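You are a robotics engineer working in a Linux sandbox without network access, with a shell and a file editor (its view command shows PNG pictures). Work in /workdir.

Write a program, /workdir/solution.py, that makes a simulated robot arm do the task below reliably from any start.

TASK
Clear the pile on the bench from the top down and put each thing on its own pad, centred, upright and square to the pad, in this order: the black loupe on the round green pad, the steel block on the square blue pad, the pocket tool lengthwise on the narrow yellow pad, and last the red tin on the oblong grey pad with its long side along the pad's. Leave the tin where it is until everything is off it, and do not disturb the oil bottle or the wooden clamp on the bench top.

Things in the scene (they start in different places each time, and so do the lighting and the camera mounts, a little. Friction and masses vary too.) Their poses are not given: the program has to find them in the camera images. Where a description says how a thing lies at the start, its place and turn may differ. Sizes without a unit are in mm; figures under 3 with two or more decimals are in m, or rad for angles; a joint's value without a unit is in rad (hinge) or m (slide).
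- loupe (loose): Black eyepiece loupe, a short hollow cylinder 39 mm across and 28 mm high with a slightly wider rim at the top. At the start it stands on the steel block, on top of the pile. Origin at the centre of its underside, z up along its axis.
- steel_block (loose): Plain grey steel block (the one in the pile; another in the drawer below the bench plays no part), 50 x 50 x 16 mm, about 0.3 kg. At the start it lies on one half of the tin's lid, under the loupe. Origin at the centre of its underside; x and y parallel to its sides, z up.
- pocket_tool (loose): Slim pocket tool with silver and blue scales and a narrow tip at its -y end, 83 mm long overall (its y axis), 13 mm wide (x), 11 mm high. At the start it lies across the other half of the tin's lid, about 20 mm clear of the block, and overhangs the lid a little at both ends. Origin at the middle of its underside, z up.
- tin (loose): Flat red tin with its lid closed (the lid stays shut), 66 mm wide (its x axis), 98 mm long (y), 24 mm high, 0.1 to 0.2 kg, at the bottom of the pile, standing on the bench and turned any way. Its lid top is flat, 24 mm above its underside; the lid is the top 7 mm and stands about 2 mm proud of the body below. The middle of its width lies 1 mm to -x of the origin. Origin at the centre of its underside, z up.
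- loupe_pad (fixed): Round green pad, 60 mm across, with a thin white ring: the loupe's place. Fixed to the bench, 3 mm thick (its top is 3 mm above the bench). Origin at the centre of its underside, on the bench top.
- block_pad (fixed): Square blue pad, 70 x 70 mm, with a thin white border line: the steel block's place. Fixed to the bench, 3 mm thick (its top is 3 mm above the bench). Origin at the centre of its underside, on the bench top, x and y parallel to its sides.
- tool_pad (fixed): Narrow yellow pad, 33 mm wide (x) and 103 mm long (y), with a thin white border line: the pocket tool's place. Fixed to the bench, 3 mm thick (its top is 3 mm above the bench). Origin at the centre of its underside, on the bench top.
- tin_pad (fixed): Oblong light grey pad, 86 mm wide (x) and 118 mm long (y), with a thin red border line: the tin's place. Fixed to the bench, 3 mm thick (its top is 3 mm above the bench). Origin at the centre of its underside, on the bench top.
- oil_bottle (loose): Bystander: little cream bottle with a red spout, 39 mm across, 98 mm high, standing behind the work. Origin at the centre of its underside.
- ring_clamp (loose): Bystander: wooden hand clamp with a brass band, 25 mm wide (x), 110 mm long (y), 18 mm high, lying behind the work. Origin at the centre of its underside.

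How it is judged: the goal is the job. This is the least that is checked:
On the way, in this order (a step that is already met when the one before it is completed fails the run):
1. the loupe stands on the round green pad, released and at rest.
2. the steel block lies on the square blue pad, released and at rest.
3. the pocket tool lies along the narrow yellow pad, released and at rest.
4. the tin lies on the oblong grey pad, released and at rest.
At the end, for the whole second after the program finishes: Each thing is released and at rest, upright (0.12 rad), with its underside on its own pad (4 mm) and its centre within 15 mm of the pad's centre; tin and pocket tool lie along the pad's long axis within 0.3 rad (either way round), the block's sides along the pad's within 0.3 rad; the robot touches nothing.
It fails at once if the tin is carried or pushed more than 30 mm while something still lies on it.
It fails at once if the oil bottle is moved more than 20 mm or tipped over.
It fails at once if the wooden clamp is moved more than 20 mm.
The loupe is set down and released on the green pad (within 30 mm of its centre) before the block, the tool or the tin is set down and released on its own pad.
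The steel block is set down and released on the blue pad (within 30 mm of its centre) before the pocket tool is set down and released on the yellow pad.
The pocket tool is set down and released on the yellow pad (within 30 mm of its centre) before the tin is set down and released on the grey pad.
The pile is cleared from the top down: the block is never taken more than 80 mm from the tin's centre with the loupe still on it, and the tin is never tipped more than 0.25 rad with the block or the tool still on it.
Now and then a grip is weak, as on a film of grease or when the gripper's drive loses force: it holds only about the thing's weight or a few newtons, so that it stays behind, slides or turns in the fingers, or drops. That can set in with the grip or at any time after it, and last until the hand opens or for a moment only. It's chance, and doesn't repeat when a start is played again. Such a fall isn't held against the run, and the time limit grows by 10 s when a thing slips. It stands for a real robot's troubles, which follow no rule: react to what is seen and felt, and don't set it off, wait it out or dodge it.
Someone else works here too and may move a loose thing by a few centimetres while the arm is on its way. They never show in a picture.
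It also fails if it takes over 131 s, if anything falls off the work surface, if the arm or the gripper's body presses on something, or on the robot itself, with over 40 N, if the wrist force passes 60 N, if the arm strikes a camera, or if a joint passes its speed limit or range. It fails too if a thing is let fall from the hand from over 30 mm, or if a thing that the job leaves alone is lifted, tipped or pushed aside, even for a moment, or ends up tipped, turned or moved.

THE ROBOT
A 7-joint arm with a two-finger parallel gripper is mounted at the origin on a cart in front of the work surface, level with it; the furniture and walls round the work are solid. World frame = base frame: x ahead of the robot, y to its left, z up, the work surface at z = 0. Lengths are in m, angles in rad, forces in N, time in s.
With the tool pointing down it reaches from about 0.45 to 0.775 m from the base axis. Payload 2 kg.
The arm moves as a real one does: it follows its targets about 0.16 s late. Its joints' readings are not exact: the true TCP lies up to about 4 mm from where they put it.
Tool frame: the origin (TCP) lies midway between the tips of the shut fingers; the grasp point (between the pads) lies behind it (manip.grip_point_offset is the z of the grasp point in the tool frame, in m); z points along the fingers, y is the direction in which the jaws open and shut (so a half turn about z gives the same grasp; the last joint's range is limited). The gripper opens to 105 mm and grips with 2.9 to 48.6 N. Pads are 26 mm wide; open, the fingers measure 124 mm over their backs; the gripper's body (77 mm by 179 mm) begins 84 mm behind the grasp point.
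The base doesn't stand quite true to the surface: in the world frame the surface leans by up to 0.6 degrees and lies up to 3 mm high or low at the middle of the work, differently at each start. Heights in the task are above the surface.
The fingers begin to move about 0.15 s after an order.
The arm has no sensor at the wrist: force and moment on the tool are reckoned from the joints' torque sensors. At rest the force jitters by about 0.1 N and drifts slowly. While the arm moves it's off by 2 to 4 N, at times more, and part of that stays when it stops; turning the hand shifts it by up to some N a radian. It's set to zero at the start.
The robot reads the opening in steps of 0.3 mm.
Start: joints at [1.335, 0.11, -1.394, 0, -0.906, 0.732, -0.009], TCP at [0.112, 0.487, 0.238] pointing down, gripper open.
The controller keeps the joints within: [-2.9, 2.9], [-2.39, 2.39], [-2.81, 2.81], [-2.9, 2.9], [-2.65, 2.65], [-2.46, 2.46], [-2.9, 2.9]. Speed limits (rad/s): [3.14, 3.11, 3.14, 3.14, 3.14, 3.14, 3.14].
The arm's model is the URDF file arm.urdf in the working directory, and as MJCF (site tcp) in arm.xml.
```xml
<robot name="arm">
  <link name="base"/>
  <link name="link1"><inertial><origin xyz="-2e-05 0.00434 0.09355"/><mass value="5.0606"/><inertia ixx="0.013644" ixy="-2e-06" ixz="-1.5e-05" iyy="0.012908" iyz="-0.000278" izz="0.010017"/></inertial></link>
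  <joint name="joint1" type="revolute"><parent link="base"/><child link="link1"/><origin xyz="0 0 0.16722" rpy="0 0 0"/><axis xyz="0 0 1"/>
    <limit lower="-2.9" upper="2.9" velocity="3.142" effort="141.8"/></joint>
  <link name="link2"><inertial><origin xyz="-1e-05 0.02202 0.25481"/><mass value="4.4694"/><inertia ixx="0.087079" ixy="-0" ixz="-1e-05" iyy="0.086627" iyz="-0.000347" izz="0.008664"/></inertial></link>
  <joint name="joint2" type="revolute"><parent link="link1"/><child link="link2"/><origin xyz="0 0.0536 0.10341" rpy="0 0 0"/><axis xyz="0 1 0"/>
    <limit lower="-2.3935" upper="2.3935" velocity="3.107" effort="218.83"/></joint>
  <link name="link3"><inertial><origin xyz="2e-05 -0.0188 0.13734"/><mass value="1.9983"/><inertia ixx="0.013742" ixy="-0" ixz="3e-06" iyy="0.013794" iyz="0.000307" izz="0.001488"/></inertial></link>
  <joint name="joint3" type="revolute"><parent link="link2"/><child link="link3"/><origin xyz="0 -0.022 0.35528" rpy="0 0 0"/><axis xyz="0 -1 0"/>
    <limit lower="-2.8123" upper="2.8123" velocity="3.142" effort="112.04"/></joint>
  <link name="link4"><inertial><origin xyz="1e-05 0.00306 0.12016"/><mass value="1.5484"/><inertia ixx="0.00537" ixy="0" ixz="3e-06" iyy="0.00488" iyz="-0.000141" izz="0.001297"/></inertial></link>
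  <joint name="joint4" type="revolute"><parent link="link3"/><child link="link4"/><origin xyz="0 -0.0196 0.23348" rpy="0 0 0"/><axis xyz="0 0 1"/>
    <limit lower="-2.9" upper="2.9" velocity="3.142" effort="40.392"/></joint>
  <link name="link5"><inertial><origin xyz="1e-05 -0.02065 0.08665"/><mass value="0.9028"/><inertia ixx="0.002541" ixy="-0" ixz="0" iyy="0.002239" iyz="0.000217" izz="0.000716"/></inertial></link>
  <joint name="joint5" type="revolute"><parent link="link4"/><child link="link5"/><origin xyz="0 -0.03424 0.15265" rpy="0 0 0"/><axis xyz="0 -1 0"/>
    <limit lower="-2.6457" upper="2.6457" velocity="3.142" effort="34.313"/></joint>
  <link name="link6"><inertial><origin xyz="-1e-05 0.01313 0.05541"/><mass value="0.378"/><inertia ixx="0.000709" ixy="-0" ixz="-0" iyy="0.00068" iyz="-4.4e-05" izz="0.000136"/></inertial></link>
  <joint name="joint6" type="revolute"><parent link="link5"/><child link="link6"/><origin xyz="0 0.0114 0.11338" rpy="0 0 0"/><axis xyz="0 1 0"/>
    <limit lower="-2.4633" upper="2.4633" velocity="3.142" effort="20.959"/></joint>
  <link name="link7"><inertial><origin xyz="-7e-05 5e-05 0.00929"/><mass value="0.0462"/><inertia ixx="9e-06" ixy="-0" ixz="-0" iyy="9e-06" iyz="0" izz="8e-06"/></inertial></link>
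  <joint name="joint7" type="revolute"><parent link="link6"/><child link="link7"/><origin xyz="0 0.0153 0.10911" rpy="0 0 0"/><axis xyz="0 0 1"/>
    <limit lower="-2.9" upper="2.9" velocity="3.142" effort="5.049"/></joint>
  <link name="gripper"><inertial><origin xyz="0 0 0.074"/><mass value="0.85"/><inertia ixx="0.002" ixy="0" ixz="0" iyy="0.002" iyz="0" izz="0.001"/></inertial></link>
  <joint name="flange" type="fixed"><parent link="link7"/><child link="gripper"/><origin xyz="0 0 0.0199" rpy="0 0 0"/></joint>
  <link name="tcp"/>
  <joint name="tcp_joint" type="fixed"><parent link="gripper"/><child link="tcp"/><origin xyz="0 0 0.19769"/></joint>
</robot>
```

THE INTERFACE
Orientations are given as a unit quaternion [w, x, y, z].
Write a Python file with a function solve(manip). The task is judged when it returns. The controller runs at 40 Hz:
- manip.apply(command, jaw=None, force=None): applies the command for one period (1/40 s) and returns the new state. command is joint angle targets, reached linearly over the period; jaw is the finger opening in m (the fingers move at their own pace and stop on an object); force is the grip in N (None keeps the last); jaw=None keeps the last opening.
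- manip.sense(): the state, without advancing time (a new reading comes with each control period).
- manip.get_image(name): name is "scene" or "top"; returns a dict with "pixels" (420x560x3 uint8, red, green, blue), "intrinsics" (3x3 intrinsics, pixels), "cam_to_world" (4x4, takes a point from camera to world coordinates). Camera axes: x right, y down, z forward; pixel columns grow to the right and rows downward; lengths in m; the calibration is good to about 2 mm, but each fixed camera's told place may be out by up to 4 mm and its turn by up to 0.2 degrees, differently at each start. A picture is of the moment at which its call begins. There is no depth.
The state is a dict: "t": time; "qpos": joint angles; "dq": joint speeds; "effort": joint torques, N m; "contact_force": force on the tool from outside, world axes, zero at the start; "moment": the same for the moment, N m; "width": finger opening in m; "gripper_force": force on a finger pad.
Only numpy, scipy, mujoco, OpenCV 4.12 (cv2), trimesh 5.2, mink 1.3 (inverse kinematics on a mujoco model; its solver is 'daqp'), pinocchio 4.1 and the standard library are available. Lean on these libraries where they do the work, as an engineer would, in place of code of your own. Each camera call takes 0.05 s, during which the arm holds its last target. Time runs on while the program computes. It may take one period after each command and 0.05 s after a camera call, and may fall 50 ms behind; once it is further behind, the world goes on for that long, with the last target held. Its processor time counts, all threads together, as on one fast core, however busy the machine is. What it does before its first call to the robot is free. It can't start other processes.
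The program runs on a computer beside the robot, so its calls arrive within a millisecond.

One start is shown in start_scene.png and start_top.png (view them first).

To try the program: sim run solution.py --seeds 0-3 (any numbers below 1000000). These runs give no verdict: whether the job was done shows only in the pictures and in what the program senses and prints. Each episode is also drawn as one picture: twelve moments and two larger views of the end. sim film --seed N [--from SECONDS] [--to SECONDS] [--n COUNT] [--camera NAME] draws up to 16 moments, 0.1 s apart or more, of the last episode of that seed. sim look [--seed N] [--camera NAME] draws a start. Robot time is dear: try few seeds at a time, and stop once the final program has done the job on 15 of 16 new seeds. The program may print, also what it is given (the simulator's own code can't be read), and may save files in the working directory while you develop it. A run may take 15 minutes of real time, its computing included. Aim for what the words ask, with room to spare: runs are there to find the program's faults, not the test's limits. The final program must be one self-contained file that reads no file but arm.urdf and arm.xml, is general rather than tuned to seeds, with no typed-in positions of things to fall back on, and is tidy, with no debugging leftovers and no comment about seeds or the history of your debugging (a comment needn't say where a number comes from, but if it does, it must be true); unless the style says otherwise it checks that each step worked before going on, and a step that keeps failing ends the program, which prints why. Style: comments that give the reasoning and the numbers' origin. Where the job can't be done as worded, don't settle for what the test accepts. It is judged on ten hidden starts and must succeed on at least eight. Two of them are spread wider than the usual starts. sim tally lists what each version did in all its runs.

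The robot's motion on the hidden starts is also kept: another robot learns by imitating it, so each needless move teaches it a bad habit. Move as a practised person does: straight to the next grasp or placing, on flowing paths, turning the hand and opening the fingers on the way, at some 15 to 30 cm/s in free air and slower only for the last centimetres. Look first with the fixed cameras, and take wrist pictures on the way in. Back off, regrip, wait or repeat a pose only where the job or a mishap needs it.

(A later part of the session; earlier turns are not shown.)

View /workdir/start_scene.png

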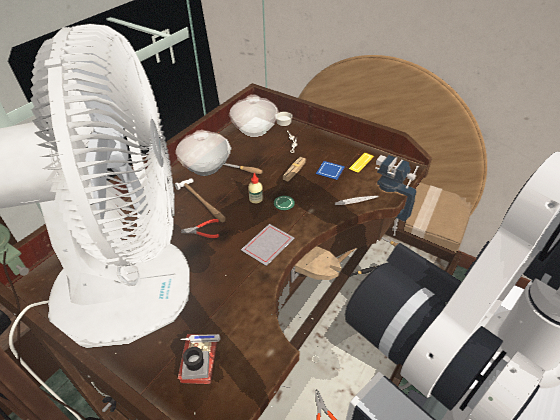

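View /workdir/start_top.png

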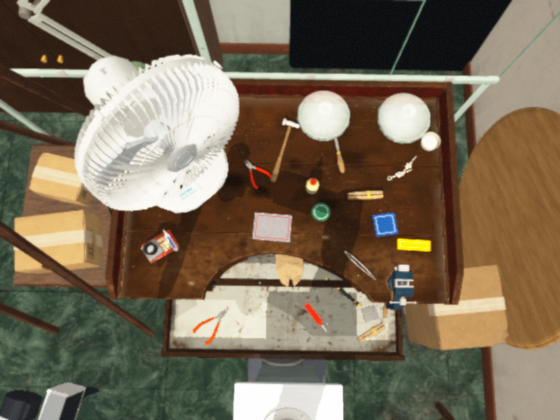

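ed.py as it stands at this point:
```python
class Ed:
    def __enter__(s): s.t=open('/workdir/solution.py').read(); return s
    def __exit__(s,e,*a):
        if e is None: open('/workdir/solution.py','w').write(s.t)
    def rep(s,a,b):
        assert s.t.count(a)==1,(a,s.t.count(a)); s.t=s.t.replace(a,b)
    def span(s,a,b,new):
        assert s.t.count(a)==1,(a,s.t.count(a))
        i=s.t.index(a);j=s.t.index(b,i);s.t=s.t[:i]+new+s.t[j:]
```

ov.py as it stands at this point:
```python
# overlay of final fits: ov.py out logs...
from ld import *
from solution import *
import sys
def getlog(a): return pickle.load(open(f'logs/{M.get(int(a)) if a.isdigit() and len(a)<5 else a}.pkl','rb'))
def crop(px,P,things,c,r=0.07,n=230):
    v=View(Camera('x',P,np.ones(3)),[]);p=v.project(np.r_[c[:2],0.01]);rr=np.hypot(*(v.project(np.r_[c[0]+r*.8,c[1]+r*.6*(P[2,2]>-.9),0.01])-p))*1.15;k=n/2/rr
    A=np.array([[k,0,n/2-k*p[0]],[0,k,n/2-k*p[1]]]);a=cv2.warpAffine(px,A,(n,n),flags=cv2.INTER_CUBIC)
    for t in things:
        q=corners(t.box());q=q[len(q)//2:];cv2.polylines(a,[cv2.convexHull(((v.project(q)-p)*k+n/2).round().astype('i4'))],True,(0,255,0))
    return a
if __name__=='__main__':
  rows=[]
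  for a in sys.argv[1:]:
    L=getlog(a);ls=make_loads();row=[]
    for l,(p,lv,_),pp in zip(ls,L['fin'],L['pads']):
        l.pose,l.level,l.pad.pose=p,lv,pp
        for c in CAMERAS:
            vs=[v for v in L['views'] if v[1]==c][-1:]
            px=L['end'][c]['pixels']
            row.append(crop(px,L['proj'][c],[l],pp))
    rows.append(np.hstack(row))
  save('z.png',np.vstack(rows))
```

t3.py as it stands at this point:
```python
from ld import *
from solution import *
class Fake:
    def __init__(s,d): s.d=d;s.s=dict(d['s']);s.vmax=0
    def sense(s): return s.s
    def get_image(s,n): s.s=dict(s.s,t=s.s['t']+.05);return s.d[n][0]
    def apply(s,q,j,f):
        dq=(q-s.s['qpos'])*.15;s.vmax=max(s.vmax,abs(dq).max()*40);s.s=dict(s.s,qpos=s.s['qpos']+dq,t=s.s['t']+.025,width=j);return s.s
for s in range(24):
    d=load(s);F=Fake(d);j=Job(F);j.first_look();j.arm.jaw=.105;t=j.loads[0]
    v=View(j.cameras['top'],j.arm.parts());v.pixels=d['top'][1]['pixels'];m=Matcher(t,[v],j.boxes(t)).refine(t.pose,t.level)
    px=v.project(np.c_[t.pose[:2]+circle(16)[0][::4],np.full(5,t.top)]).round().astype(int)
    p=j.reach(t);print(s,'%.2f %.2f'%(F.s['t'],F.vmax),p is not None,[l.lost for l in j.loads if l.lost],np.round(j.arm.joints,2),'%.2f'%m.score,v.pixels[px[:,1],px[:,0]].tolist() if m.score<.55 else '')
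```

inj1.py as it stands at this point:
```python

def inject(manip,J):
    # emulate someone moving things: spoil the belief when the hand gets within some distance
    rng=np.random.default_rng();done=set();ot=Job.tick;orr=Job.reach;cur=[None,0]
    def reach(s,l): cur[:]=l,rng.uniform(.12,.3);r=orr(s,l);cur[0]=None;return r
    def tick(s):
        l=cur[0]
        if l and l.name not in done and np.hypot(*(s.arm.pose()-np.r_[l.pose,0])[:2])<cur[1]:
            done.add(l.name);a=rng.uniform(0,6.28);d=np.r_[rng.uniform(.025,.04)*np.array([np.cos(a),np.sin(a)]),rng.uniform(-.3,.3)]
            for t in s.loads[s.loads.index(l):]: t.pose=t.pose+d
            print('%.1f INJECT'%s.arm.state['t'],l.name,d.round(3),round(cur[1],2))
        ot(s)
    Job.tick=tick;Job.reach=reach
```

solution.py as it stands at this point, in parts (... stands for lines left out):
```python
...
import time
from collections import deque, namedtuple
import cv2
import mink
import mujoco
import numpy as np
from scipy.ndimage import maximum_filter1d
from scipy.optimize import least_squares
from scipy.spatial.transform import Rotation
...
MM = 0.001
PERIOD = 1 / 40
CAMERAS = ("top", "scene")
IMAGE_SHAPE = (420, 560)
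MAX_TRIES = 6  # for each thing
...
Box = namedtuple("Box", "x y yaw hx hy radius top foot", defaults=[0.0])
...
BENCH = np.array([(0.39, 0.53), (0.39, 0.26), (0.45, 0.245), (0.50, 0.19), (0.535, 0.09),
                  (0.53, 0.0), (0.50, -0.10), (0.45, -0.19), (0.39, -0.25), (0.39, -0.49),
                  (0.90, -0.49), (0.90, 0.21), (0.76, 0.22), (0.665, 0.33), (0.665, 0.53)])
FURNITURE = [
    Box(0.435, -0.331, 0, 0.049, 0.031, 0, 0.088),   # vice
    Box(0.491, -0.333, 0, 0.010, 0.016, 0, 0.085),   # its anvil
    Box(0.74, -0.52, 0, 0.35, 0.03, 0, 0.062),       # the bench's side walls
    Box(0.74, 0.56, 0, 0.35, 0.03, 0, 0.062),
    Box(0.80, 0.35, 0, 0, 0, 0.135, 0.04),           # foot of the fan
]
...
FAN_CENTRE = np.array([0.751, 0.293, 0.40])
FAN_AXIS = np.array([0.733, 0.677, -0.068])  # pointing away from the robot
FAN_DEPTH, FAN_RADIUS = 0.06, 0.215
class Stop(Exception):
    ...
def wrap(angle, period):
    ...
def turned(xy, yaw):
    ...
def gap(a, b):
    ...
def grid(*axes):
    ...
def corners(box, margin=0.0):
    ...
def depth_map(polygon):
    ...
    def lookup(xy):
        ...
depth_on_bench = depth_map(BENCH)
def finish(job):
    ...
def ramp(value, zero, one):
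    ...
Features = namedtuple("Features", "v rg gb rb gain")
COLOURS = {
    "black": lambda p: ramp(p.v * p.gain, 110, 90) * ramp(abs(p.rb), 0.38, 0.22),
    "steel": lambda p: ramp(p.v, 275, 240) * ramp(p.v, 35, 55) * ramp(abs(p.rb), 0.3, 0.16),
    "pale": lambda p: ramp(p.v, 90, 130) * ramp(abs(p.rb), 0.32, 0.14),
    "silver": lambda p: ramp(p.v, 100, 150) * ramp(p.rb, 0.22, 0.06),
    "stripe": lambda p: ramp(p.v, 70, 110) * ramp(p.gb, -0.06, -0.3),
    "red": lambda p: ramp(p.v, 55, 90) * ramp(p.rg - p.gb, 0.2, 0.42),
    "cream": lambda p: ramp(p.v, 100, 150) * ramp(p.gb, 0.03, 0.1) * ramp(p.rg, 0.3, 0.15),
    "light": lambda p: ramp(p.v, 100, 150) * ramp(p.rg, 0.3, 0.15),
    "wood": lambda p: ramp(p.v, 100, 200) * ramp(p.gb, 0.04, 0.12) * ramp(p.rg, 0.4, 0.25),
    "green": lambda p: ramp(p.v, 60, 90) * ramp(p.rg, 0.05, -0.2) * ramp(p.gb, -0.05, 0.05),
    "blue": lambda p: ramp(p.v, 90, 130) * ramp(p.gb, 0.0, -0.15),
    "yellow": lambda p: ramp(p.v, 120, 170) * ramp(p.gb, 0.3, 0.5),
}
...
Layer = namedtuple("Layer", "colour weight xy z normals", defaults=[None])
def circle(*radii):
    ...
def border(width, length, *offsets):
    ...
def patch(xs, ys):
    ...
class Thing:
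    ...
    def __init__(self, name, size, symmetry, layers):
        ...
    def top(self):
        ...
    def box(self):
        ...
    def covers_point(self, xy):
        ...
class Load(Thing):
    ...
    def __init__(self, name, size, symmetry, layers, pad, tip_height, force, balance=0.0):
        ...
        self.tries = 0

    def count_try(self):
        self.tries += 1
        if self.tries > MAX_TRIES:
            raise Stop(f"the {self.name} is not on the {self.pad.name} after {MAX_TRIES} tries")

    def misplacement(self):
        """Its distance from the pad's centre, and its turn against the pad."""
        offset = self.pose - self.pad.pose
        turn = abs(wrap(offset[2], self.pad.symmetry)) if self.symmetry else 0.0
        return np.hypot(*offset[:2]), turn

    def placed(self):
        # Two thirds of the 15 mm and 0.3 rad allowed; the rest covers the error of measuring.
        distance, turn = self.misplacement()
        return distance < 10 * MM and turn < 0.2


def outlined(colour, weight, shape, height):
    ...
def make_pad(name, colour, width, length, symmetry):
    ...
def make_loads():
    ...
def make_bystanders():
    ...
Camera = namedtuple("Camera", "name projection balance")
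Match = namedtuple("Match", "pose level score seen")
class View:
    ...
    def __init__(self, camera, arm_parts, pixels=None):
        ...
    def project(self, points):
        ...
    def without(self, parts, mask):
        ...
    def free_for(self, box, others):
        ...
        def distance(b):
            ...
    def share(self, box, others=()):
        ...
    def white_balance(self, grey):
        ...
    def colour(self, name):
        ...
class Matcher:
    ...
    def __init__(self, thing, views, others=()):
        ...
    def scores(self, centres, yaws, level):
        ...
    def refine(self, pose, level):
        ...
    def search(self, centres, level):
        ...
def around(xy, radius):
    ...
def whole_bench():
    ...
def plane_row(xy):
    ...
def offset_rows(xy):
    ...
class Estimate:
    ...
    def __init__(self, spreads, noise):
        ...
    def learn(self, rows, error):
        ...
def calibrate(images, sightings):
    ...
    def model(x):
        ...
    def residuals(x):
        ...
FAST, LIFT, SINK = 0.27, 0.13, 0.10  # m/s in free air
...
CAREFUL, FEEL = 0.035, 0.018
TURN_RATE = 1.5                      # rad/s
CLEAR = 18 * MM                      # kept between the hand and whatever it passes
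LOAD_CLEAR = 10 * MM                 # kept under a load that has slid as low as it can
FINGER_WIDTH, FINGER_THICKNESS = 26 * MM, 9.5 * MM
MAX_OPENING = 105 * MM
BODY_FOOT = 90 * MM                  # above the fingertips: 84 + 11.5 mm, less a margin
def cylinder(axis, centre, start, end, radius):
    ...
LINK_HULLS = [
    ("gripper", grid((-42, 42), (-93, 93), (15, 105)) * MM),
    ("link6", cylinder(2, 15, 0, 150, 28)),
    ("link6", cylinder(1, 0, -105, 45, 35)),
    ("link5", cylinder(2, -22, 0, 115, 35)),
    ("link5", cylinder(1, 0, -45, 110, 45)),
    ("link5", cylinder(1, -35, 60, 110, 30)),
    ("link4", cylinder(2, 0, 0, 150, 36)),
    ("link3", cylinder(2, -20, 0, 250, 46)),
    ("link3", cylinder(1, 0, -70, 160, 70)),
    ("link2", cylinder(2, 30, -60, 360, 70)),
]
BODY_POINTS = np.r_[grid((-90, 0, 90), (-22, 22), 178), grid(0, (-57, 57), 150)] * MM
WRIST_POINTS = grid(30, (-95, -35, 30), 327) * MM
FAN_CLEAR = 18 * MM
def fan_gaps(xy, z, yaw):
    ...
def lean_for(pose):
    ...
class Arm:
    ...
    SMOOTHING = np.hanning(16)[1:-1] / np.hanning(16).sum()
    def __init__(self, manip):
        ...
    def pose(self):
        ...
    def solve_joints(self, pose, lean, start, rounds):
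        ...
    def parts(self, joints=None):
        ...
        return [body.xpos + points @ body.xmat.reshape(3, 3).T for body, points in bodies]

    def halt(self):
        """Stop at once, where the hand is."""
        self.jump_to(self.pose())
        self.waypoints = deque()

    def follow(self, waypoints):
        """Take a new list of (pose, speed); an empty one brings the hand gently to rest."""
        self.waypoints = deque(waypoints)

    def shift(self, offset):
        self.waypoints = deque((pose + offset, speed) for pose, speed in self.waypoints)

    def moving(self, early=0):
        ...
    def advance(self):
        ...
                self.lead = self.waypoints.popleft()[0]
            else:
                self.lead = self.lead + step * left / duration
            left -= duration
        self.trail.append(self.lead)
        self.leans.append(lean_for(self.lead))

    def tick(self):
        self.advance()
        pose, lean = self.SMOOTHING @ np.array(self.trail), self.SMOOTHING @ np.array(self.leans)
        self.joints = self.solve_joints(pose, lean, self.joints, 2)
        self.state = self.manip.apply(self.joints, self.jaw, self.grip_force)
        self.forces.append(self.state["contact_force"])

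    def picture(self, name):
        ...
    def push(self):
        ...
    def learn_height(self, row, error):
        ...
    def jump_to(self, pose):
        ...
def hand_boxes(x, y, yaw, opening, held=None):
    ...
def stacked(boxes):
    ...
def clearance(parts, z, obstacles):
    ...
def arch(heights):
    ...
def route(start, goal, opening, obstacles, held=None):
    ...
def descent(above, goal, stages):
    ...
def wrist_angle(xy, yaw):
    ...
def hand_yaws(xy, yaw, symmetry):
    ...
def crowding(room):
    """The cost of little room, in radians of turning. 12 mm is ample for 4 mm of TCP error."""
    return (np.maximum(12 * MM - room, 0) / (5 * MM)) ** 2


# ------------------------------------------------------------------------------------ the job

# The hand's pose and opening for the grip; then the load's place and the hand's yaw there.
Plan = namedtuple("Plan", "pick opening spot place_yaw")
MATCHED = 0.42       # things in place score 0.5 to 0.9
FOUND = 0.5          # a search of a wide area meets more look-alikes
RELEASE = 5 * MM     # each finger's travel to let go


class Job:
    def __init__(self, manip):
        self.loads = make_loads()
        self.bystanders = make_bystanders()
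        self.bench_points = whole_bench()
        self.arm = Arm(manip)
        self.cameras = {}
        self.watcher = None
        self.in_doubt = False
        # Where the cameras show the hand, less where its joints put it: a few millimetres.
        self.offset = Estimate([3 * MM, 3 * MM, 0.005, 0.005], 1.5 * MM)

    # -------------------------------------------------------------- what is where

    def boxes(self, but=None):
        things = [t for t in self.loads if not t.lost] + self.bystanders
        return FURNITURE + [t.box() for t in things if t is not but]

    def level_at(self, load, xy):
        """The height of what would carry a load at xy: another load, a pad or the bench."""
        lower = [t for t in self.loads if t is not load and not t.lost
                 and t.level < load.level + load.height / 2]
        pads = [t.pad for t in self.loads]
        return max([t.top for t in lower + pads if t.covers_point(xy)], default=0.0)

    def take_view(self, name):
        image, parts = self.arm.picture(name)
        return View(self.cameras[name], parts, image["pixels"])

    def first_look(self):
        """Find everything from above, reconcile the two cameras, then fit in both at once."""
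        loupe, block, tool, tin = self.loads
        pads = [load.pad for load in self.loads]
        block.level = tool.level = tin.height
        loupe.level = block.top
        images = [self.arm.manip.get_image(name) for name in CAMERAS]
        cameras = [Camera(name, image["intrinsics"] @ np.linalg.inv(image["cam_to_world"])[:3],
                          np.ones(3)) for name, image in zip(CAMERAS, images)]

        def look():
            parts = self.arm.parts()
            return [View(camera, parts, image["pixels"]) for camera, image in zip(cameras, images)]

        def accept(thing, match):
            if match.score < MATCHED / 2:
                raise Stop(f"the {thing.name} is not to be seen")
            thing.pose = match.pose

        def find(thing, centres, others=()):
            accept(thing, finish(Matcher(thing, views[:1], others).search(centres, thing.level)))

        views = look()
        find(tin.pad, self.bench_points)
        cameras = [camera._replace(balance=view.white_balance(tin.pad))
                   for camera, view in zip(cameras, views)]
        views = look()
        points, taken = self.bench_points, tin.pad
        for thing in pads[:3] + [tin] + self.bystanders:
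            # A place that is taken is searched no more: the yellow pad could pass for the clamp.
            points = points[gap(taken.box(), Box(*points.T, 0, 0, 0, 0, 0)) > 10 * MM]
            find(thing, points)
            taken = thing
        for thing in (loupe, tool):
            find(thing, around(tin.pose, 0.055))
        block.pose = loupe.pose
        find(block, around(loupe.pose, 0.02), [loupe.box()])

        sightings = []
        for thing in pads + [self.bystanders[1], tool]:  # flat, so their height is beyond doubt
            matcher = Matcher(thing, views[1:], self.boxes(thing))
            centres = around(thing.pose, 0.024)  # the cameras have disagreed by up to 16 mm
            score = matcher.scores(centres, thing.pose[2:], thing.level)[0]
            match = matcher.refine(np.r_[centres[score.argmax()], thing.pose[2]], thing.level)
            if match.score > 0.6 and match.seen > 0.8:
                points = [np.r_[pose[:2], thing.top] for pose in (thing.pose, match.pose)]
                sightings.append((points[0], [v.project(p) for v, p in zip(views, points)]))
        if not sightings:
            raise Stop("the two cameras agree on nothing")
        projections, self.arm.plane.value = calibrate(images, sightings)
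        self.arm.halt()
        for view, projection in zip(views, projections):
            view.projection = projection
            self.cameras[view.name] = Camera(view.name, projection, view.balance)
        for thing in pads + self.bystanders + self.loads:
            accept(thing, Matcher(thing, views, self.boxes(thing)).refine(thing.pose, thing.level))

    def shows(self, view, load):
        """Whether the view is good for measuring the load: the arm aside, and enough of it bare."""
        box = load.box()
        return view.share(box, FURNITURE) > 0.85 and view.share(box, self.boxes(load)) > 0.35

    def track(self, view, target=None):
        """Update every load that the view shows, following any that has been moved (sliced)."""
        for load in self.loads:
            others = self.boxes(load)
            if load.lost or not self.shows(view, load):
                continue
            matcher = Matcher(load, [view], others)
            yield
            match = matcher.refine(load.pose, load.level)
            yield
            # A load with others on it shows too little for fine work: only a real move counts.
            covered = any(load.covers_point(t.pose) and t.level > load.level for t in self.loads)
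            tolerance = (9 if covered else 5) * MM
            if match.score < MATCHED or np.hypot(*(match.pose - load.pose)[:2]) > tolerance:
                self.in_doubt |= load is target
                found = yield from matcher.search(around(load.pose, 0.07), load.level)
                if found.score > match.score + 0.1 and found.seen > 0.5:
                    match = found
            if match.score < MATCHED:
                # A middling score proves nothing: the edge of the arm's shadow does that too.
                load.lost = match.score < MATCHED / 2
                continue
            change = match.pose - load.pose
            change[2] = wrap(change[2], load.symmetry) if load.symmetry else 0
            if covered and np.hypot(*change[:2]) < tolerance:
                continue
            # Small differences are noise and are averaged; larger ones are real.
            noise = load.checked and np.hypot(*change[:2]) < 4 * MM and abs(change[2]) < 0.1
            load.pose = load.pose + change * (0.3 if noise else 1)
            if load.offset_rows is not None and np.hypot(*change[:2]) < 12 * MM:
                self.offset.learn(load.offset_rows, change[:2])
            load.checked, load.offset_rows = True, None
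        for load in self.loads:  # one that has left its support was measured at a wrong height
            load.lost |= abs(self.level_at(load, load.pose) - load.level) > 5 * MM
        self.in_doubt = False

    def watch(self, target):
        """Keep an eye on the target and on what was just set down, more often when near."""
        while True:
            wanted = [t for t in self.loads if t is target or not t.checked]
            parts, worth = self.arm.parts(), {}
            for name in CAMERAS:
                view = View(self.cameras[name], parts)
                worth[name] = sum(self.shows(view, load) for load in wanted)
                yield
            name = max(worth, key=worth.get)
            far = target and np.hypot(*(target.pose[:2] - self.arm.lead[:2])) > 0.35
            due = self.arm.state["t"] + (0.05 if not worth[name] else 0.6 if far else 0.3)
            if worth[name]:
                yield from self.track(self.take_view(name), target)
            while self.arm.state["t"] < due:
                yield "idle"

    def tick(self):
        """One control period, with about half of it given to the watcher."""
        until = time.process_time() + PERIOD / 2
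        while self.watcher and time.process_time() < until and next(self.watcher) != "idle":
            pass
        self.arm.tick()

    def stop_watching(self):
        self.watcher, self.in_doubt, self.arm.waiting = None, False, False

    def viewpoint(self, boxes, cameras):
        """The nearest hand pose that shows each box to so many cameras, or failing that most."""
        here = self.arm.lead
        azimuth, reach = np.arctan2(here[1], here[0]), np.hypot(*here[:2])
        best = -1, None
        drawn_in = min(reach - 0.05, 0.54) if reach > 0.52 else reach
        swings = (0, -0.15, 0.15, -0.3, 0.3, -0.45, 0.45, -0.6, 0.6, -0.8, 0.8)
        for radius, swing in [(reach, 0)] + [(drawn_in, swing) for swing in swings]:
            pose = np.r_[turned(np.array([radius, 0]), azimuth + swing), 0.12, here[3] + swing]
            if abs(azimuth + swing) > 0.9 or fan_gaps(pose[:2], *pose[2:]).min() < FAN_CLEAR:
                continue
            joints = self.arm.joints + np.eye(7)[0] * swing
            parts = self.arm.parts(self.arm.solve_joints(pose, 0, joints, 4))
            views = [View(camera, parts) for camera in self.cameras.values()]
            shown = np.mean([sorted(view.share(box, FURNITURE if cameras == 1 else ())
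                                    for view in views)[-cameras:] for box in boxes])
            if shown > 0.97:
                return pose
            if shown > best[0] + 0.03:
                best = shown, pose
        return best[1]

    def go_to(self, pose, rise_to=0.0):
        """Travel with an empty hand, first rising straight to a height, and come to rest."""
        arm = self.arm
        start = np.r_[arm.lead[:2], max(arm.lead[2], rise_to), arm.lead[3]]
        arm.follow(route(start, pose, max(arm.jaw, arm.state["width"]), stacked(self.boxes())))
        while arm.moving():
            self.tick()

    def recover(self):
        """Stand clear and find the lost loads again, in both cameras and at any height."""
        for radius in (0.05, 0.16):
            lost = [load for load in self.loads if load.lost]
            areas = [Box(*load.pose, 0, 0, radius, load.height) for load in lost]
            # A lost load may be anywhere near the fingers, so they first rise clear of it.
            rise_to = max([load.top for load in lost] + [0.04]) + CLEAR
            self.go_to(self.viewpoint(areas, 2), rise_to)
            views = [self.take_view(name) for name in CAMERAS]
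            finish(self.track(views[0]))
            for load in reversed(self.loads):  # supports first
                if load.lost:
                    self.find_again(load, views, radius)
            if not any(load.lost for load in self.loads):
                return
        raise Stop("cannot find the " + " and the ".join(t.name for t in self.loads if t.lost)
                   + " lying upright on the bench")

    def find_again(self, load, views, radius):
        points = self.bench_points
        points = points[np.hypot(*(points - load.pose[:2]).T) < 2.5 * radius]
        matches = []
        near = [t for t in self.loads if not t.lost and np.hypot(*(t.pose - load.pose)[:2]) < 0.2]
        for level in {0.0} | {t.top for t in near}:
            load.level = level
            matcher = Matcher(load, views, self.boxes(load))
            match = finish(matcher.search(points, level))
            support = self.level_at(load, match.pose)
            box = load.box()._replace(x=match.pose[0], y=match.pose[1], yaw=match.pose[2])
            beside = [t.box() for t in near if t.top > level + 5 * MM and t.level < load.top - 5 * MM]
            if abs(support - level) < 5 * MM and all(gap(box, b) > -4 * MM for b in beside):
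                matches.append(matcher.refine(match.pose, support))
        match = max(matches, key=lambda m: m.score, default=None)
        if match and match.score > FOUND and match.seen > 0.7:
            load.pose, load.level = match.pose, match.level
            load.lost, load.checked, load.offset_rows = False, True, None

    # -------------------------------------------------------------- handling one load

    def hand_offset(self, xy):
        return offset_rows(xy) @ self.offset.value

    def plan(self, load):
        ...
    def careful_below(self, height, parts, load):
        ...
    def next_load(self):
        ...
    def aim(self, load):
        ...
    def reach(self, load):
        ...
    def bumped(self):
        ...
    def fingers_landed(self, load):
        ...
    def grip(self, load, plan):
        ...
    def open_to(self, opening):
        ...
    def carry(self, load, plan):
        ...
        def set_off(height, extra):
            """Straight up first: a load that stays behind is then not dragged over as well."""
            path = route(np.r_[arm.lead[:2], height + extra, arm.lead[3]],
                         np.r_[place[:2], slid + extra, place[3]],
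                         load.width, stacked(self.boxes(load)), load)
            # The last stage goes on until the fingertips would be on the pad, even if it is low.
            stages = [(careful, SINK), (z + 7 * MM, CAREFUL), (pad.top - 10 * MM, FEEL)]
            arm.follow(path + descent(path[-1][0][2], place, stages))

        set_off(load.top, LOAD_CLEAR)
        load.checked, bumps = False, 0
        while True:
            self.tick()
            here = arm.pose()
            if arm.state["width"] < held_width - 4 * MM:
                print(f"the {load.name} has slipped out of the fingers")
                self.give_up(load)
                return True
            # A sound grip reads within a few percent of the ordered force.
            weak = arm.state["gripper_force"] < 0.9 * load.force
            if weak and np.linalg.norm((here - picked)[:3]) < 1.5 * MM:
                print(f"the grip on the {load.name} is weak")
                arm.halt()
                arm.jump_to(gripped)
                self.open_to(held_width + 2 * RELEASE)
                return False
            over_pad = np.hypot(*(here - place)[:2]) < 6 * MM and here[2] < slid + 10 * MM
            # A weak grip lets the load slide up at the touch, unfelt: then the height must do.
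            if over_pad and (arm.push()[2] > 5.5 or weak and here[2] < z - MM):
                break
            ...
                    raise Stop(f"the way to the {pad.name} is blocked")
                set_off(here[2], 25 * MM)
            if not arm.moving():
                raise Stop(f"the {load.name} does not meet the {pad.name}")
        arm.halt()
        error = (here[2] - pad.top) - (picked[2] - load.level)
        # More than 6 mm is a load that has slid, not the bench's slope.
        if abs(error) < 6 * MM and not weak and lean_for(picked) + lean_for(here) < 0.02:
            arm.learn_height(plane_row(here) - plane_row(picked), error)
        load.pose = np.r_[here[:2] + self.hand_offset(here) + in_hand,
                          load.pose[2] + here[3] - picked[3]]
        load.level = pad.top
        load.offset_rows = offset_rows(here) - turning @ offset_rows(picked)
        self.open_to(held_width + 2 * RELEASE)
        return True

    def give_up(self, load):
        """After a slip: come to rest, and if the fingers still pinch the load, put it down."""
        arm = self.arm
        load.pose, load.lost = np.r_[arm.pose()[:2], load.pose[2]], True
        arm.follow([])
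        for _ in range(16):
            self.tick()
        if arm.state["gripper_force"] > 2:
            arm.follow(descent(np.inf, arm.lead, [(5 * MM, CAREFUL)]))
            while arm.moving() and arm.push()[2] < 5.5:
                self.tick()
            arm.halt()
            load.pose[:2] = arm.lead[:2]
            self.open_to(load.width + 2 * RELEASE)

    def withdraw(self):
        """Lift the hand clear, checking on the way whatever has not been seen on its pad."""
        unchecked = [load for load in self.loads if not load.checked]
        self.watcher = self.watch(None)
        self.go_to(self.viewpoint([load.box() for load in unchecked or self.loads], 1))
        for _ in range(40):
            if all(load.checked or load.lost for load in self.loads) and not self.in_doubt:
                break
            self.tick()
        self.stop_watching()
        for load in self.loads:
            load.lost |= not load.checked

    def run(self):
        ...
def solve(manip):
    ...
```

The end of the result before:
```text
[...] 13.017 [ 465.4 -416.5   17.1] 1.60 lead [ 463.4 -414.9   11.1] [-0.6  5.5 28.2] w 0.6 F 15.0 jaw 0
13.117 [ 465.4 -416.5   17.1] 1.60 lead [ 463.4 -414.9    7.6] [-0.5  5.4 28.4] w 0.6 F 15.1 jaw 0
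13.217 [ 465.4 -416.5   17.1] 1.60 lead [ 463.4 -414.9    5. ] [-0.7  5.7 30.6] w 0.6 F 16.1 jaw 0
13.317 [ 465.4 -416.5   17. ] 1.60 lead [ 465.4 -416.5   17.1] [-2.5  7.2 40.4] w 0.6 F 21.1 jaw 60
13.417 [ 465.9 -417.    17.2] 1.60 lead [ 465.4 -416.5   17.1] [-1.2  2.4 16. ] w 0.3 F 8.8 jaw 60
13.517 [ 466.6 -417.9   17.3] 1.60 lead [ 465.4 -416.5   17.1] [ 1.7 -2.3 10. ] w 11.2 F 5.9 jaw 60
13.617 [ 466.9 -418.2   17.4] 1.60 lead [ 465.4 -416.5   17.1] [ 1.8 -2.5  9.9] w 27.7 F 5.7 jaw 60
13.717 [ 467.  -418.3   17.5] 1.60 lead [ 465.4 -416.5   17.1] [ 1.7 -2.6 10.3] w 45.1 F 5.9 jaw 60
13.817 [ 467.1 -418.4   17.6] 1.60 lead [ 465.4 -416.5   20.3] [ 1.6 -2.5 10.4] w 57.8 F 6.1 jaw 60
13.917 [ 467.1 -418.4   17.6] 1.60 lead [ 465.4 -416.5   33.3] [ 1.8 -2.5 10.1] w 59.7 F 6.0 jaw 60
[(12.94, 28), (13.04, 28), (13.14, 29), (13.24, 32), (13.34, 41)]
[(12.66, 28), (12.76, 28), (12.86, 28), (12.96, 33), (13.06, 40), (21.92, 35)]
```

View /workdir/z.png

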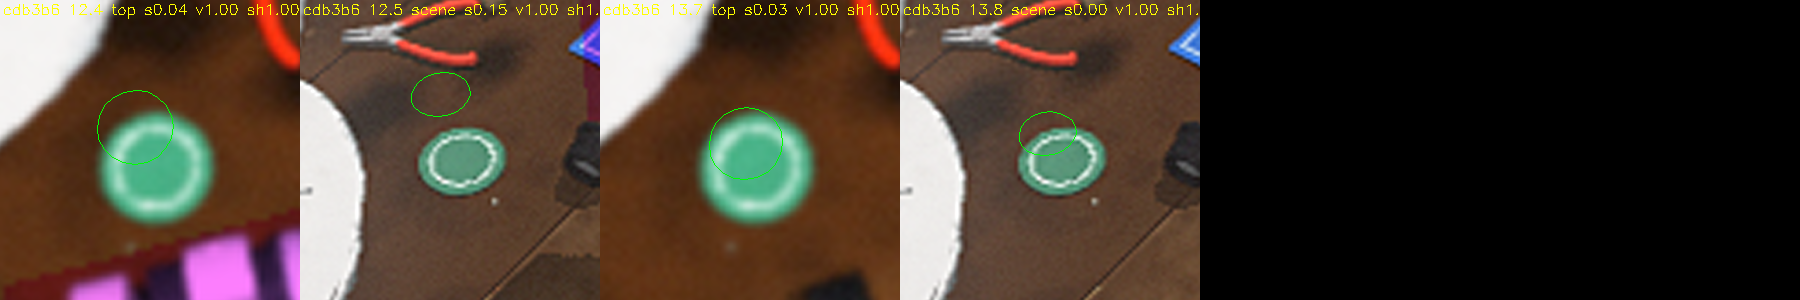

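```bash
cd /workdir; python - <<'E'
from ed import Ed
with Ed() as e:
    e.span('    def give_up(self','    def withdraw(self','')
    e.rep('''                self.give_up(load)
''','''                arm.jaw = held_width + 2 * RELEASE  # or the fingers would pinch it on its way out
                arm.brake(here[2] + 5 * MM)
                load.pose, load.lost = np.r_[here[:2], load.pose[2]], True
                while arm.moving():
                    self.tick()
''')
    e.rep('''    def follow(self, waypoints):
        """Take a new list of (pose, speed); an empty one brings the hand gently to rest."""''','''    def brake(self, floor):
        """Come gently to rest, but from now on stay above the given height."""
        self.waypoints = deque()
        self.trail.extend([np.maximum(p, (-np.inf, -np.inf, floor, -np.inf)) for p in self.trail])
        self.lead = self.trail[-1]

    def follow(self, waypoints):
        """Take a new list of (pose, speed)."""''')
    e.rep('''            # The last stage goes on until the fingertips would be on the pad, even if it is low.
            stages = [(careful, SINK), (z + 7 * MM, CAREFUL), (pad.top - 10 * MM, FEEL)]''','''            stages = [(careful, SINK), (z + 7 * MM, CAREFUL), (z - 14 * MM, FEEL)]''')
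    e.rep('''            # A weak grip lets the load slide up at the touch, unfelt: then the height must do.
            if over_pad and (arm.push()[2] > 5.5 or weak and here[2] < z - MM):
''','''            touched = arm.push()[2] > 5.5
            # A weak grip lets the load slide up at the touch, unfelt. Then the height must do:
            # 5 mm below where it was due, it is on the pad or all but on it.
            if over_pad and (touched or here[2] < z - (MM if weak else 5 * MM)):
''')
    e.rep('''        if abs(error) < 6 * MM and not weak and lean_for(picked) + lean_for(here) < 0.02:''','''        if touched and abs(error) < 6 * MM and lean_for(picked) + lean_for(here) < 0.02:''')
    e.span('    def shows(self','    def tick(self):\n        """One control','''    def on_top(self, load):
        """The loads that lie on this one."""
        return [t for t in self.loads if not t.lost and t.level > load.level + load.height / 2
                and load.covers_point(t.pose)]

    def quality(self, view, load):
        """How well a view shows a load: 2 for measuring, 1 for noticing a move, 0 not at all."""
        if load.lost or self.on_top(load):
            return 0
        share = view.share(load.box(), self.boxes(load))
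        return int(share > 0.5) + int(share > 0.85)

    def track(self, view, target=None):
        """Update every bare load that the view shows, following any that has moved (sliced)."""
        for load in self.loads:
            quality = self.quality(view, load)
            if not quality:
                continue
            tolerance = (5 if quality == 2 else 10) * MM
            matcher = Matcher(load, [view], self.boxes(load))
            yield
            match = matcher.refine(load.pose, load.level)
            yield
            if match.score < FOUND or np.hypot(*(match.pose - load.pose)[:2]) > tolerance:
                self.in_doubt |= load is target
                found = yield from matcher.search(around(load.pose, 0.07), load.level)
                if found.score > match.score + 0.1 and found.seen > 0.5:
                    match = found
            if match.score < MATCHED:
                # A middling score proves nothing: the edge of the arm's shadow does that too.
                load.lost = match.score < MATCHED / 2 and quality == 2
                continue
            change = match.pose - load.pose
            change[2] = wrap(change[2], load.symmetry) if load.symmetry else 0
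            distance = np.hypot(*change[:2])
            if distance > 10 * MM:
                load.pose = load.pose + change
                load.checked, load.offset_rows = quality == 2, None
                yield from self.follow_supports(load, change[:2], [view])
            elif quality == 2:
                if load.offset_rows is not None:
                    self.offset.learn(load.offset_rows, change[:2])
                # Small differences from an earlier measurement are noise, and are averaged.
                noise = load.checked and distance < 4 * MM and abs(change[2]) < 0.1
                load.pose = load.pose + change * (0.3 if noise else 1)
                load.checked, load.offset_rows = True, None
        self.in_doubt = False

    def follow_supports(self, load, shift, views):
        """A load has moved. Find out whether what it lay on went with it (sliced)."""
        for support in self.loads:
            if support.lost or support.top > load.level + MM or support.level > load.level - MM \\
                    or np.hypot(*(support.pose - load.pose)[:2]) > 0.12:
                continue
            # What lies on the tin is not blanked out: where that is may not be known yet.
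            covers = [load.box()] if support is not self.loads[-1] else []
            match = yield from Matcher(support, views, covers).search(
                around(support.pose, 0.07), support.level)
            if match.score > 0.35 and match.seen > 0.35:
                support.pose = match.pose
            elif not support.covers_point(load.pose):
                support.pose = support.pose + np.r_[shift, 0]
        # One that has left its support has been measured at the wrong height.
        load.lost = abs(self.level_at(load, load.pose) - load.level) > 5 * MM

    def watch(self, target):
        """Keep an eye on the target and on what was just set down, more often when near."""
        while True:
            parts, worth = self.arm.parts(), {}
            for name in CAMERAS:
                view = View(self.cameras[name], parts)
                worth[name] = sum(self.quality(view, t) if t is target
                                  else 3 * (self.quality(view, t) == 2)
                                  for t in self.loads if t is target or not t.checked)
                yield
            name = max(worth, key=worth.get)
            far = target and np.hypot(*(target.pose[:2] - self.arm.lead[:2])) > 0.35
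            due = self.arm.state["t"] + (0.05 if not worth[name] else 0.6 if far else 0.3)
            if worth[name]:
                yield from self.track(self.take_view(name), target)
            while self.arm.state["t"] < due:
                yield "idle"

''')
    e.span('            finish(self.track(views[0]))','    # -------------------------------------------------------------- handling','''            for load in lost:
                self.find_again(load, views, 2.5 * radius)
            if not any(load.lost for load in self.loads):
                return
        raise Stop("cannot find the " + " and the ".join(t.name for t in self.loads if t.lost)
                   + " lying upright on the bench")

    def find_again(self, load, views, radius):
        """Search round a load's last place, at every height it could lie at."""
        points = self.bench_points[np.hypot(*(self.bench_points - load.pose[:2]).T) < radius]
        near = [t for t in self.loads if t is not load and t.level < load.level + 0.05
                and np.hypot(*(t.pose - load.pose)[:2]) < radius + 0.05]
        # Things on their pads are where they are believed to be; the pile may have been moved.
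        settled = [t.box() for t in self.loads if t.placed() and not t.lost]
        before, matches = (load.pose, load.level), []
        for level in {0.0} | {t.top for t in near}:
            load.level = level
            matcher = Matcher(load, views, FURNITURE + settled)
            match = finish(matcher.search(points, level))
            pads = [t.pad.top for t in self.loads if t.pad.covers_point(match.pose)]
            match = matcher.refine(match.pose, max([level] + pads))
            box = load.box()._replace(x=match.pose[0], y=match.pose[1], yaw=match.pose[2])
            free = all(gap(box, b) > -4 * MM for b in settled if b.top > level + 5 * MM)
            # Seen by both cameras, it scores well only at its true height.
            sure = match.seen > 1.3 or (
                match.seen > 0.7 and abs(self.level_at(load, match.pose) - level) < 5 * MM)
            if free and sure and match.score > FOUND:
                matches.append(match)
        for match in sorted(matches, key=lambda m: -m.score):
            load.pose, load.level = match.pose, match.level
            finish(self.follow_supports(load, (match.pose - before[0])[:2], views))
            if not load.lost:
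                load.checked, load.offset_rows = True, None
                return
        load.pose, load.level = before

''')
    e.rep('''        near = [t for t in self.loads if t is not load and t.level < load.level + 0.05
                and np.hypot(*(t.pose - load.pose)[:2]) < radius + 0.05]''','''        near = [t for t in self.loads
                if t is not load and np.hypot(*(t.pose - load.pose)[:2]) < radius + 0.05]''')
    e.rep('''            if support.lost or support.top > load.level + MM or support.level > load.level - MM \\
                    or np.hypot(*(support.pose - load.pose)[:2]) > 0.12:
                continue''','''            near = np.hypot(*(support.pose - load.pose)[:2]) < 0.12
            if support.lost or support.top > load.level + MM or not near:
                continue''')
E
cat > inj1.py <<'E'

def inject(manip,J):
    # emulate someone moving things: spoil the belief when the hand gets within some distance
    rng=np.random.default_rng();done=set();ot=Job.tick;orr=Job.reach;cur=[None,0]
    def reach(s,l): cur[:]=l,rng.uniform(.1,.3);r=orr(s,l);cur[0]=None;return r
    def tick(s):
        l=cur[0]
        if l and l.name not in done and np.hypot(*(s.arm.pose()-np.r_[l.pose,0])[:2])<cur[1] and s.arm.pose()[2]>.03:
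            done.add(l.name);a=rng.uniform(0,6.28);d=np.r_[rng.uniform(.025,.04)*np.array([np.cos(a),np.sin(a)]),rng.uniform(-.3,.3)];c=s.loads[3].pose[:2]
            for t in s.loads[s.loads.index(l):]: t.pose=np.r_[c+turned(t.pose[:2]-c,d[2]),t.pose[2]]+d
            print('%.1f INJECT'%s.arm.state['t'],l.name,d.round(3),round(cur[1],2))
        ot(s)
    Job.tick=tick;Job.reach=reach
E
cat > t6.py <<'E'
# offline: whole pile displaced; tracked in one view, or lost and found again in both
from ov import *
class Fake:
    def __init__(s,d): s.d=d
    def sense(s): return s.d['s']
    def get_image(s,n): return s.d[n][0]
rng=np.random.default_rng(0);N={}
for s in range(24):
    d=load(s);j=Job(Fake(d));j.first_look();T=[(t.pose,t.level) for t in j.loads]
    V=[View(j.cameras[c],[],d[c][1]['pixels']) for c in CAMERAS]
    for mode in(0,1,'lost'):
      for rep in range(2):
        a=rng.uniform(0,6.28);e=np.r_[rng.uniform(.015,.045)*np.array([np.cos(a),np.sin(a)]),rng.uniform(-.4,.4)];c=T[3][0][:2]
        for t,(p,lv) in zip(j.loads,T): t.pose=np.r_[c+turned(p[:2]-c,e[2]),p[2]]+e;t.level=lv;t.lost=False
        if mode=='lost': j.loads[0].lost=True;j.find_again(j.loads[0],V,.125);finish(j.track(V[0]))
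        else: finish(j.track(V[mode]))
        er=[np.hypot(*(t.pose-p)[:2])*1e3 for t,(p,lv) in zip(j.loads,T)];bad=max(er)>10 or any(t.lost or abs(t.level-lv)>.004 for t,(p,lv) in zip(j.loads,T))
        N[mode]=N.get(mode,0)+bad
        if bad: print(s,mode,np.round(er),[int(t.lost) for t in j.loads],[t.level for t in j.loads],e.round(3))
print(N)
E
python t6.py; python t3.py >o.txt && grep -c True o.txt
```

```text
1 1 [ 2.  1.  2. 20.] [0, 0, 0, 0] [np.float64(0.04), np.float64(0.024), np.float64(0.024), 0.0] [-0.02  -0.018  0.398]
1 1 [ 2.  1.  2. 19.] [0, 0, 0, 0] [np.float64(0.04), np.float64(0.024), np.float64(0.024), 0.0] [ 0.035 -0.004  0.12 ]
1 lost [ 0.  0.  0. 20.] [0, 0, 0, 0] [np.float64(0.04), np.float64(0.024), np.float64(0.024), 0.0] [-0.006 -0.03  -0.152]
3 1 [ 0.  0.  2. 15.] [0, 0, 0, 0] [np.float64(0.04), np.float64(0.024), np.float64(0.024), 0.0] [-0.017  0.012 -0.327]
3 1 [ 0.  0.  7. 15.] [0, 0, 0, 0] [np.float64(0.04), np.float64(0.024), np.float64(0.024), 0.0] [-0.021 -0.012  0.138]
4 1 [ 1.  2.  1. 29.] [0, 0, 0, 0] [np.float64(0.04), np.float64(0.024), np.float64(0.024), 0.0] [ 0.027 -0.009  0.206]
7 0 [1. 1. 0. 3.] [1, 0, 0, 0] [np.float64(0.04), np.float64(0.024), np.float64(0.024), 0.0] [ 0.017 -0.014 -0.3  ]
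7 0 [1. 1. 0. 3.] [1, 0, 0, 0] [np.float64(0.04), np.float64(0.024), np.float64(0.024), 0.0] [-0.008  0.032  0.043]
11 1 [ 2.  1.  3. 10.] [0, 0, 0, 0] [np.float64(0.04), np.float64(0.024), np.float64(0.024), 0.0] [-0.029 -0.015  0.37 ]
11 1 [ 2.  1.  6. 30.] [0, 0, 0, 0] [np.float64(0.04), np.float64(0.024), np.float64(0.024), 0.0] [0.027 0.013 0.195]
12 1 [ 1.  3.  1. 15.] [0, 0, 0, 0] [np.float64(0.04), np.float64(0.024), np.float64(0.024), 0.0] [0.015 0.008 0.295]
12 1 [ 0.  2.  1. 15.] [0, 0, 0, 0] [np.float64(0.04), np.float64(0.024), np.float64(0.024), 0.0] [-0.02  -0.022 -0.269]
19 1 [ 0.  1.  0. 33.] [0, 0, 0, 0] [np.float64(0.04), np.float64(0.024), np.float64(0.024), 0.0] [0.019 0.027 0.157]
20 0 [ 1. 11.  0.  1.] [0, 0, 0, 0] [np.float64(0.04), np.float64(0.024), np.float64(0.024), 0.0] [-0.001  0.017 -0.386]
22 1 [ 1. 15.  0.  1.] [0, 0, 0, 0] [np.float64(0.04), np.float64(0.024), np.float64(0.024), 0.0] [ 0.023 -0.001  0.265]
23 1 [ 2.  0.  0. 22.] [0, 0, 0, 0] [np.float64(0.04), np.float64(0.024), np.float64(0.024), 0.0] [-0.021 -0.004  0.222]
23 1 [ 2.  0.  0. 32.] [0, 0, 0, 0] [np.float64(0.04), np.float64(0.024), np.float64(0.024), 0.0] [0.016 0.028 0.029]
{0: np.int64(3), 1: np.int64(13), 'lost': np.int64(1)}
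24
```

```bash
cd /workdir; python - <<'E'
from ed import Ed
with Ed() as e:
    e.span('''        for support in self.loads:
            near''','''            if match.score > 0.35''','''        known = [t.box() for t in self.loads[:self.loads.index(load) + 1] if not t.lost or t is load]
        for support in self.loads:
            near = np.hypot(*(support.pose - load.pose)[:2]) < 0.12
            if support.lost or support.top > load.level + MM or not near:
                continue
            # Either it is under the load, or it has stayed where it was.
            centres = np.r_[around(load.pose, 0.45 * support.length), around(support.pose, 8 * MM)]
            match = yield from Matcher(support, views, known).search(centres, support.level)
''')
    e.rep('''                support.pose = support.pose + np.r_[shift, 0]
''','''                support.pose = support.pose + np.r_[shift, 0]
            known.append(support.box())
''')
    e.rep('match.score > 0.35 and match.seen > 0.35','match.score > 0.35 and match.seen > 0.25')
E
python t6.py | sed 's/np.float64//g'
```

```text
0 0 [ 1.  1. 15. 11.] [0, 0, 0, 0] [(0.04), (0.024), (0.024), 0.0] [0.039 0.004 0.33 ]
1 0 [ 0.  1.  1. 35.] [0, 0, 0, 0] [(0.04), (0.024), (0.024), 0.0] [0.025 0.025 0.118]
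1 1 [ 2.  1.  9. 19.] [0, 0, 0, 0] [(0.04), (0.024), (0.024), 0.0] [-0.02  -0.018  0.398]
1 1 [ 2.  1.  8. 36.] [0, 0, 0, 0] [(0.04), (0.024), (0.024), 0.0] [ 0.035 -0.004  0.12 ]
2 lost [ 0.  0. 32.  1.] [0, 0, 0, 0] [(0.04), (0.024), (0.024), 0.0] [0.035 0.02  0.23 ]
3 0 [ 1.  0.  1. 20.] [0, 0, 0, 0] [(0.04), (0.024), (0.024), 0.0] [-0.01   0.017 -0.04 ]
3 0 [ 1.  0.  1. 22.] [0, 0, 0, 0] [(0.04), (0.024), (0.024), 0.0] [ 0.006 -0.021 -0.358]
3 1 [ 0.  0. 18. 19.] [0, 0, 0, 0] [(0.04), (0.024), (0.024), 0.0] [-0.017  0.012 -0.327]
3 1 [ 0.  0. 12. 20.] [0, 0, 0, 0] [(0.04), (0.024), (0.024), 0.0] [-0.021 -0.012  0.138]
4 1 [ 1.  2. 38. 12.] [0, 0, 0, 0] [(0.04), (0.024), (0.024), 0.0] [ 0.027 -0.009  0.206]
4 1 [ 1.  2. 17.  9.] [0, 0, 0, 0] [(0.04), (0.024), (0.024), 0.0] [-0.031  0.001  0.229]
6 0 [ 1.  1. 51.  1.] [0, 0, 0, 0] [(0.04), (0.024), (0.024), 0.0] [0.036 0.009 0.091]
6 0 [ 1.  0. 51.  1.] [0, 0, 0, 0] [(0.04), (0.024), (0.024), 0.0] [ 0.036  0.006 -0.387]
7 0 [ 1.  1.  1. 33.] [0, 0, 0, 0] [(0.04), (0.024), (0.024), 0.0] [-0.008  0.032  0.043]
8 0 [ 0.  1.  0. 14.] [0, 0, 0, 0] [(0.04), (0.024), (0.024), 0.0] [ 0.012 -0.025  0.264]
8 1 [ 2.  2.  1. 27.] [0, 0, 1, 0] [(0.04), (0.024), (0.024), 0.0] [ 0.026  0.002 -0.337]
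8 1 [ 1.  2.  0. 23.] [0, 0, 0, 0] [(0.04), (0.024), (0.024), 0.0] [-0.013 -0.019  0.162]
10 0 [ 1.  1. 12.  4.] [0, 0, 0, 0] [(0.04), (0.024), (0.024), 0.0] [-0.018 -0.032 -0.266]
11 1 [ 2.  1. 31.  2.] [0, 0, 0, 0] [(0.04), (0.024), (0.024), 0.0] [-0.029 -0.015  0.37 ]
12 1 [ 1.  3. 22.  9.] [0, 0, 0, 0] [(0.04), (0.024), (0.024), 0.0] [0.015 0.008 0.295]
12 1 [ 0.  3.  1. 13.] [0, 0, 0, 0] [(0.04), (0.024), (0.024), 0.0] [-0.02  -0.022 -0.269]
13 1 [ 1.  1. 18. 10.] [0, 0, 0, 0] [(0.04), (0.024), (0.024), 0.0] [0.018 0.04  0.241]
13 1 [ 1.  1. 18. 10.] [0, 0, 0, 0] [(0.04), (0.024), (0.024), 0.0] [-0.039  0.005  0.082]
14 0 [ 1.  1. 24.  1.] [0, 0, 0, 0] [(0.04), (0.024), (0.024), 0.0] [ 0.038 -0.002 -0.012]
14 0 [ 1.  1. 24.  1.] [0, 0, 0, 0] [(0.04), (0.024), (0.024), 0.0] [-0.037  0.019 -0.331]
15 0 [ 1.  1. 12.  2.] [0, 0, 0, 0] [(0.04), (0.024), (0.024), 0.0] [-0.002 -0.041 -0.289]
16 0 [ 1.  1.  0. 18.] [0, 0, 0, 0] [(0.04), (0.024), (0.024), 0.0] [-0.016 -0.008 -0.087]
16 0 [ 1.  1.  2. 29.] [0, 0, 0, 0] [(0.04), (0.024), (0.024), 0.0] [ 0.026  0.013 -0.057]
16 1 [ 0.  1. 23.  5.] [0, 0, 0, 0] [(0.04), (0.024), (0.024), 0.0] [-0.029  0.015 -0.302]
16 lost [ 1.  0. 29.  1.] [0, 0, 0, 0] [(0.04), (0.024), (0.024), 0.0] [ 0.026 -0.02  -0.368]
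17 1 [ 2.  1. 10. 14.] [0, 0, 0, 0] [(0.04), (0.024), (0.024), 0.0] [ 0.    -0.028  0.071]
17 1 [ 1.  1. 10. 13.] [0, 0, 0, 0] [(0.04), (0.024), (0.024), 0.0] [ 0.026  0.026 -0.176]
17 lost [ 0.  0. 52.  1.] [0, 0, 0, 0] [(0.04), (0.024), (0.024), 0.0] [-0.042  0.004 -0.331]
19 1 [ 1.  1.  0. 12.] [0, 0, 0, 0] [(0.04), (0.024), (0.024), 0.0] [-0.035  0.028  0.339]
19 1 [ 0.  1.  0. 11.] [0, 0, 0, 0] [(0.04), (0.024), (0.024), 0.0] [0.019 0.027 0.157]
20 0 [ 1.  1.  0. 33.] [0, 0, 0, 0] [(0.04), (0.024), (0.024), 0.0] [ 0.014 -0.029 -0.019]
20 0 [ 1. 11.  0.  3.] [0, 0, 0, 0] [(0.04), (0.024), (0.024), 0.0] [-0.001  0.017 -0.386]
22 1 [ 1.  1. 17. 15.] [0, 0, 0, 0] [(0.04), (0.024), (0.024), 0.0] [ 0.013  0.008 -0.142]
23 1 [ 2.  0.  2. 32.] [0, 0, 0, 0] [(0.04), (0.024), (0.024), 0.0] [0.016 0.028 0.029]
{0: np.int64(16), 1: np.int64(20), 'lost': np.int64(3)}
```

```bash
cd /workdir; python - <<'E'
from ed import Ed
with Ed() as e:
    e.span('    def follow_supports(','    def watch(self','''    def follow_pile(self, load, before, views):
        """A load has moved from a pose. See whether the rest of the pile went with it (sliced)."""
        pile = [t for t in self.loads if t is not load and not t.lost and not t.placed()
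                and np.hypot(*(t.pose - before)[:2]) < 0.1]
        if pile and load.level > 5 * MM:
            turns = [load.pose[2] - before[2]] if load.symmetry else np.linspace(-0.75, 0.75, 11)
            guesses = [[t.pose for t in pile]]
            guesses += [[np.r_[load.pose[:2] + turned((t.pose - before)[:2], turn), t.pose[2] + turn]
                         for t in pile] for turn in turns]
            matchers = [Matcher(t, views, [load.box()]) for t in pile]
            totals = []
            for poses in guesses:
                yield
                totals.append(sum(matcher.refine(pose, t.level).score
                                  for matcher, pose, t in zip(matchers, poses, pile)))
            for t, pose in zip(pile, guesses[np.argmax(totals)]):
                t.pose = pose
        # One that has left its support has been measured at the wrong height.
        load.lost = abs(self.level_at(load, load.pose) - load.level) > 5 * MM

''')
    e.rep('self.follow_supports(load, change[:2], [view])','self.follow_pile(load, load.pose - change, [view])')
    e.rep('''            load.pose, load.level = match.pose, match.level
            finish(self.follow_supports(load, (match.pose - before[0])[:2], views))''','''            load.pose, load.level = before[0] + load.change_to(match.pose), match.level
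            finish(self.follow_pile(load, before[0], views))''')
    e.rep('''            change = match.pose - load.pose
            change[2] = wrap(change[2], load.symmetry) if load.symmetry else 0
''','''            change = load.change_to(match.pose)
''')
    e.rep('before[0] + load.change_to(match.pose), match.level','before[0], match.level\n            load.pose = load.pose + load.change_to(match.pose)')
    e.span('    def misplacement(self):','    def placed','''    def change_to(self, pose):
        """The shift and the least turn that take it to a pose."""
        change = pose - self.pose
        return np.r_[change[:2], wrap(change[2], self.symmetry) if self.symmetry else 0.0]

    def misplacement(self):
        """Its distance from the pad's centre, and its turn against the pad."""
        change = self.change_to(self.pad.pose)
        return np.hypot(*change[:2]), abs(wrap(change[2], np.pi))

''')
E
python t6.py | sed 's/np.float64//g'
```

```text
{0: 0, 1: 0, 'lost': 0}
```

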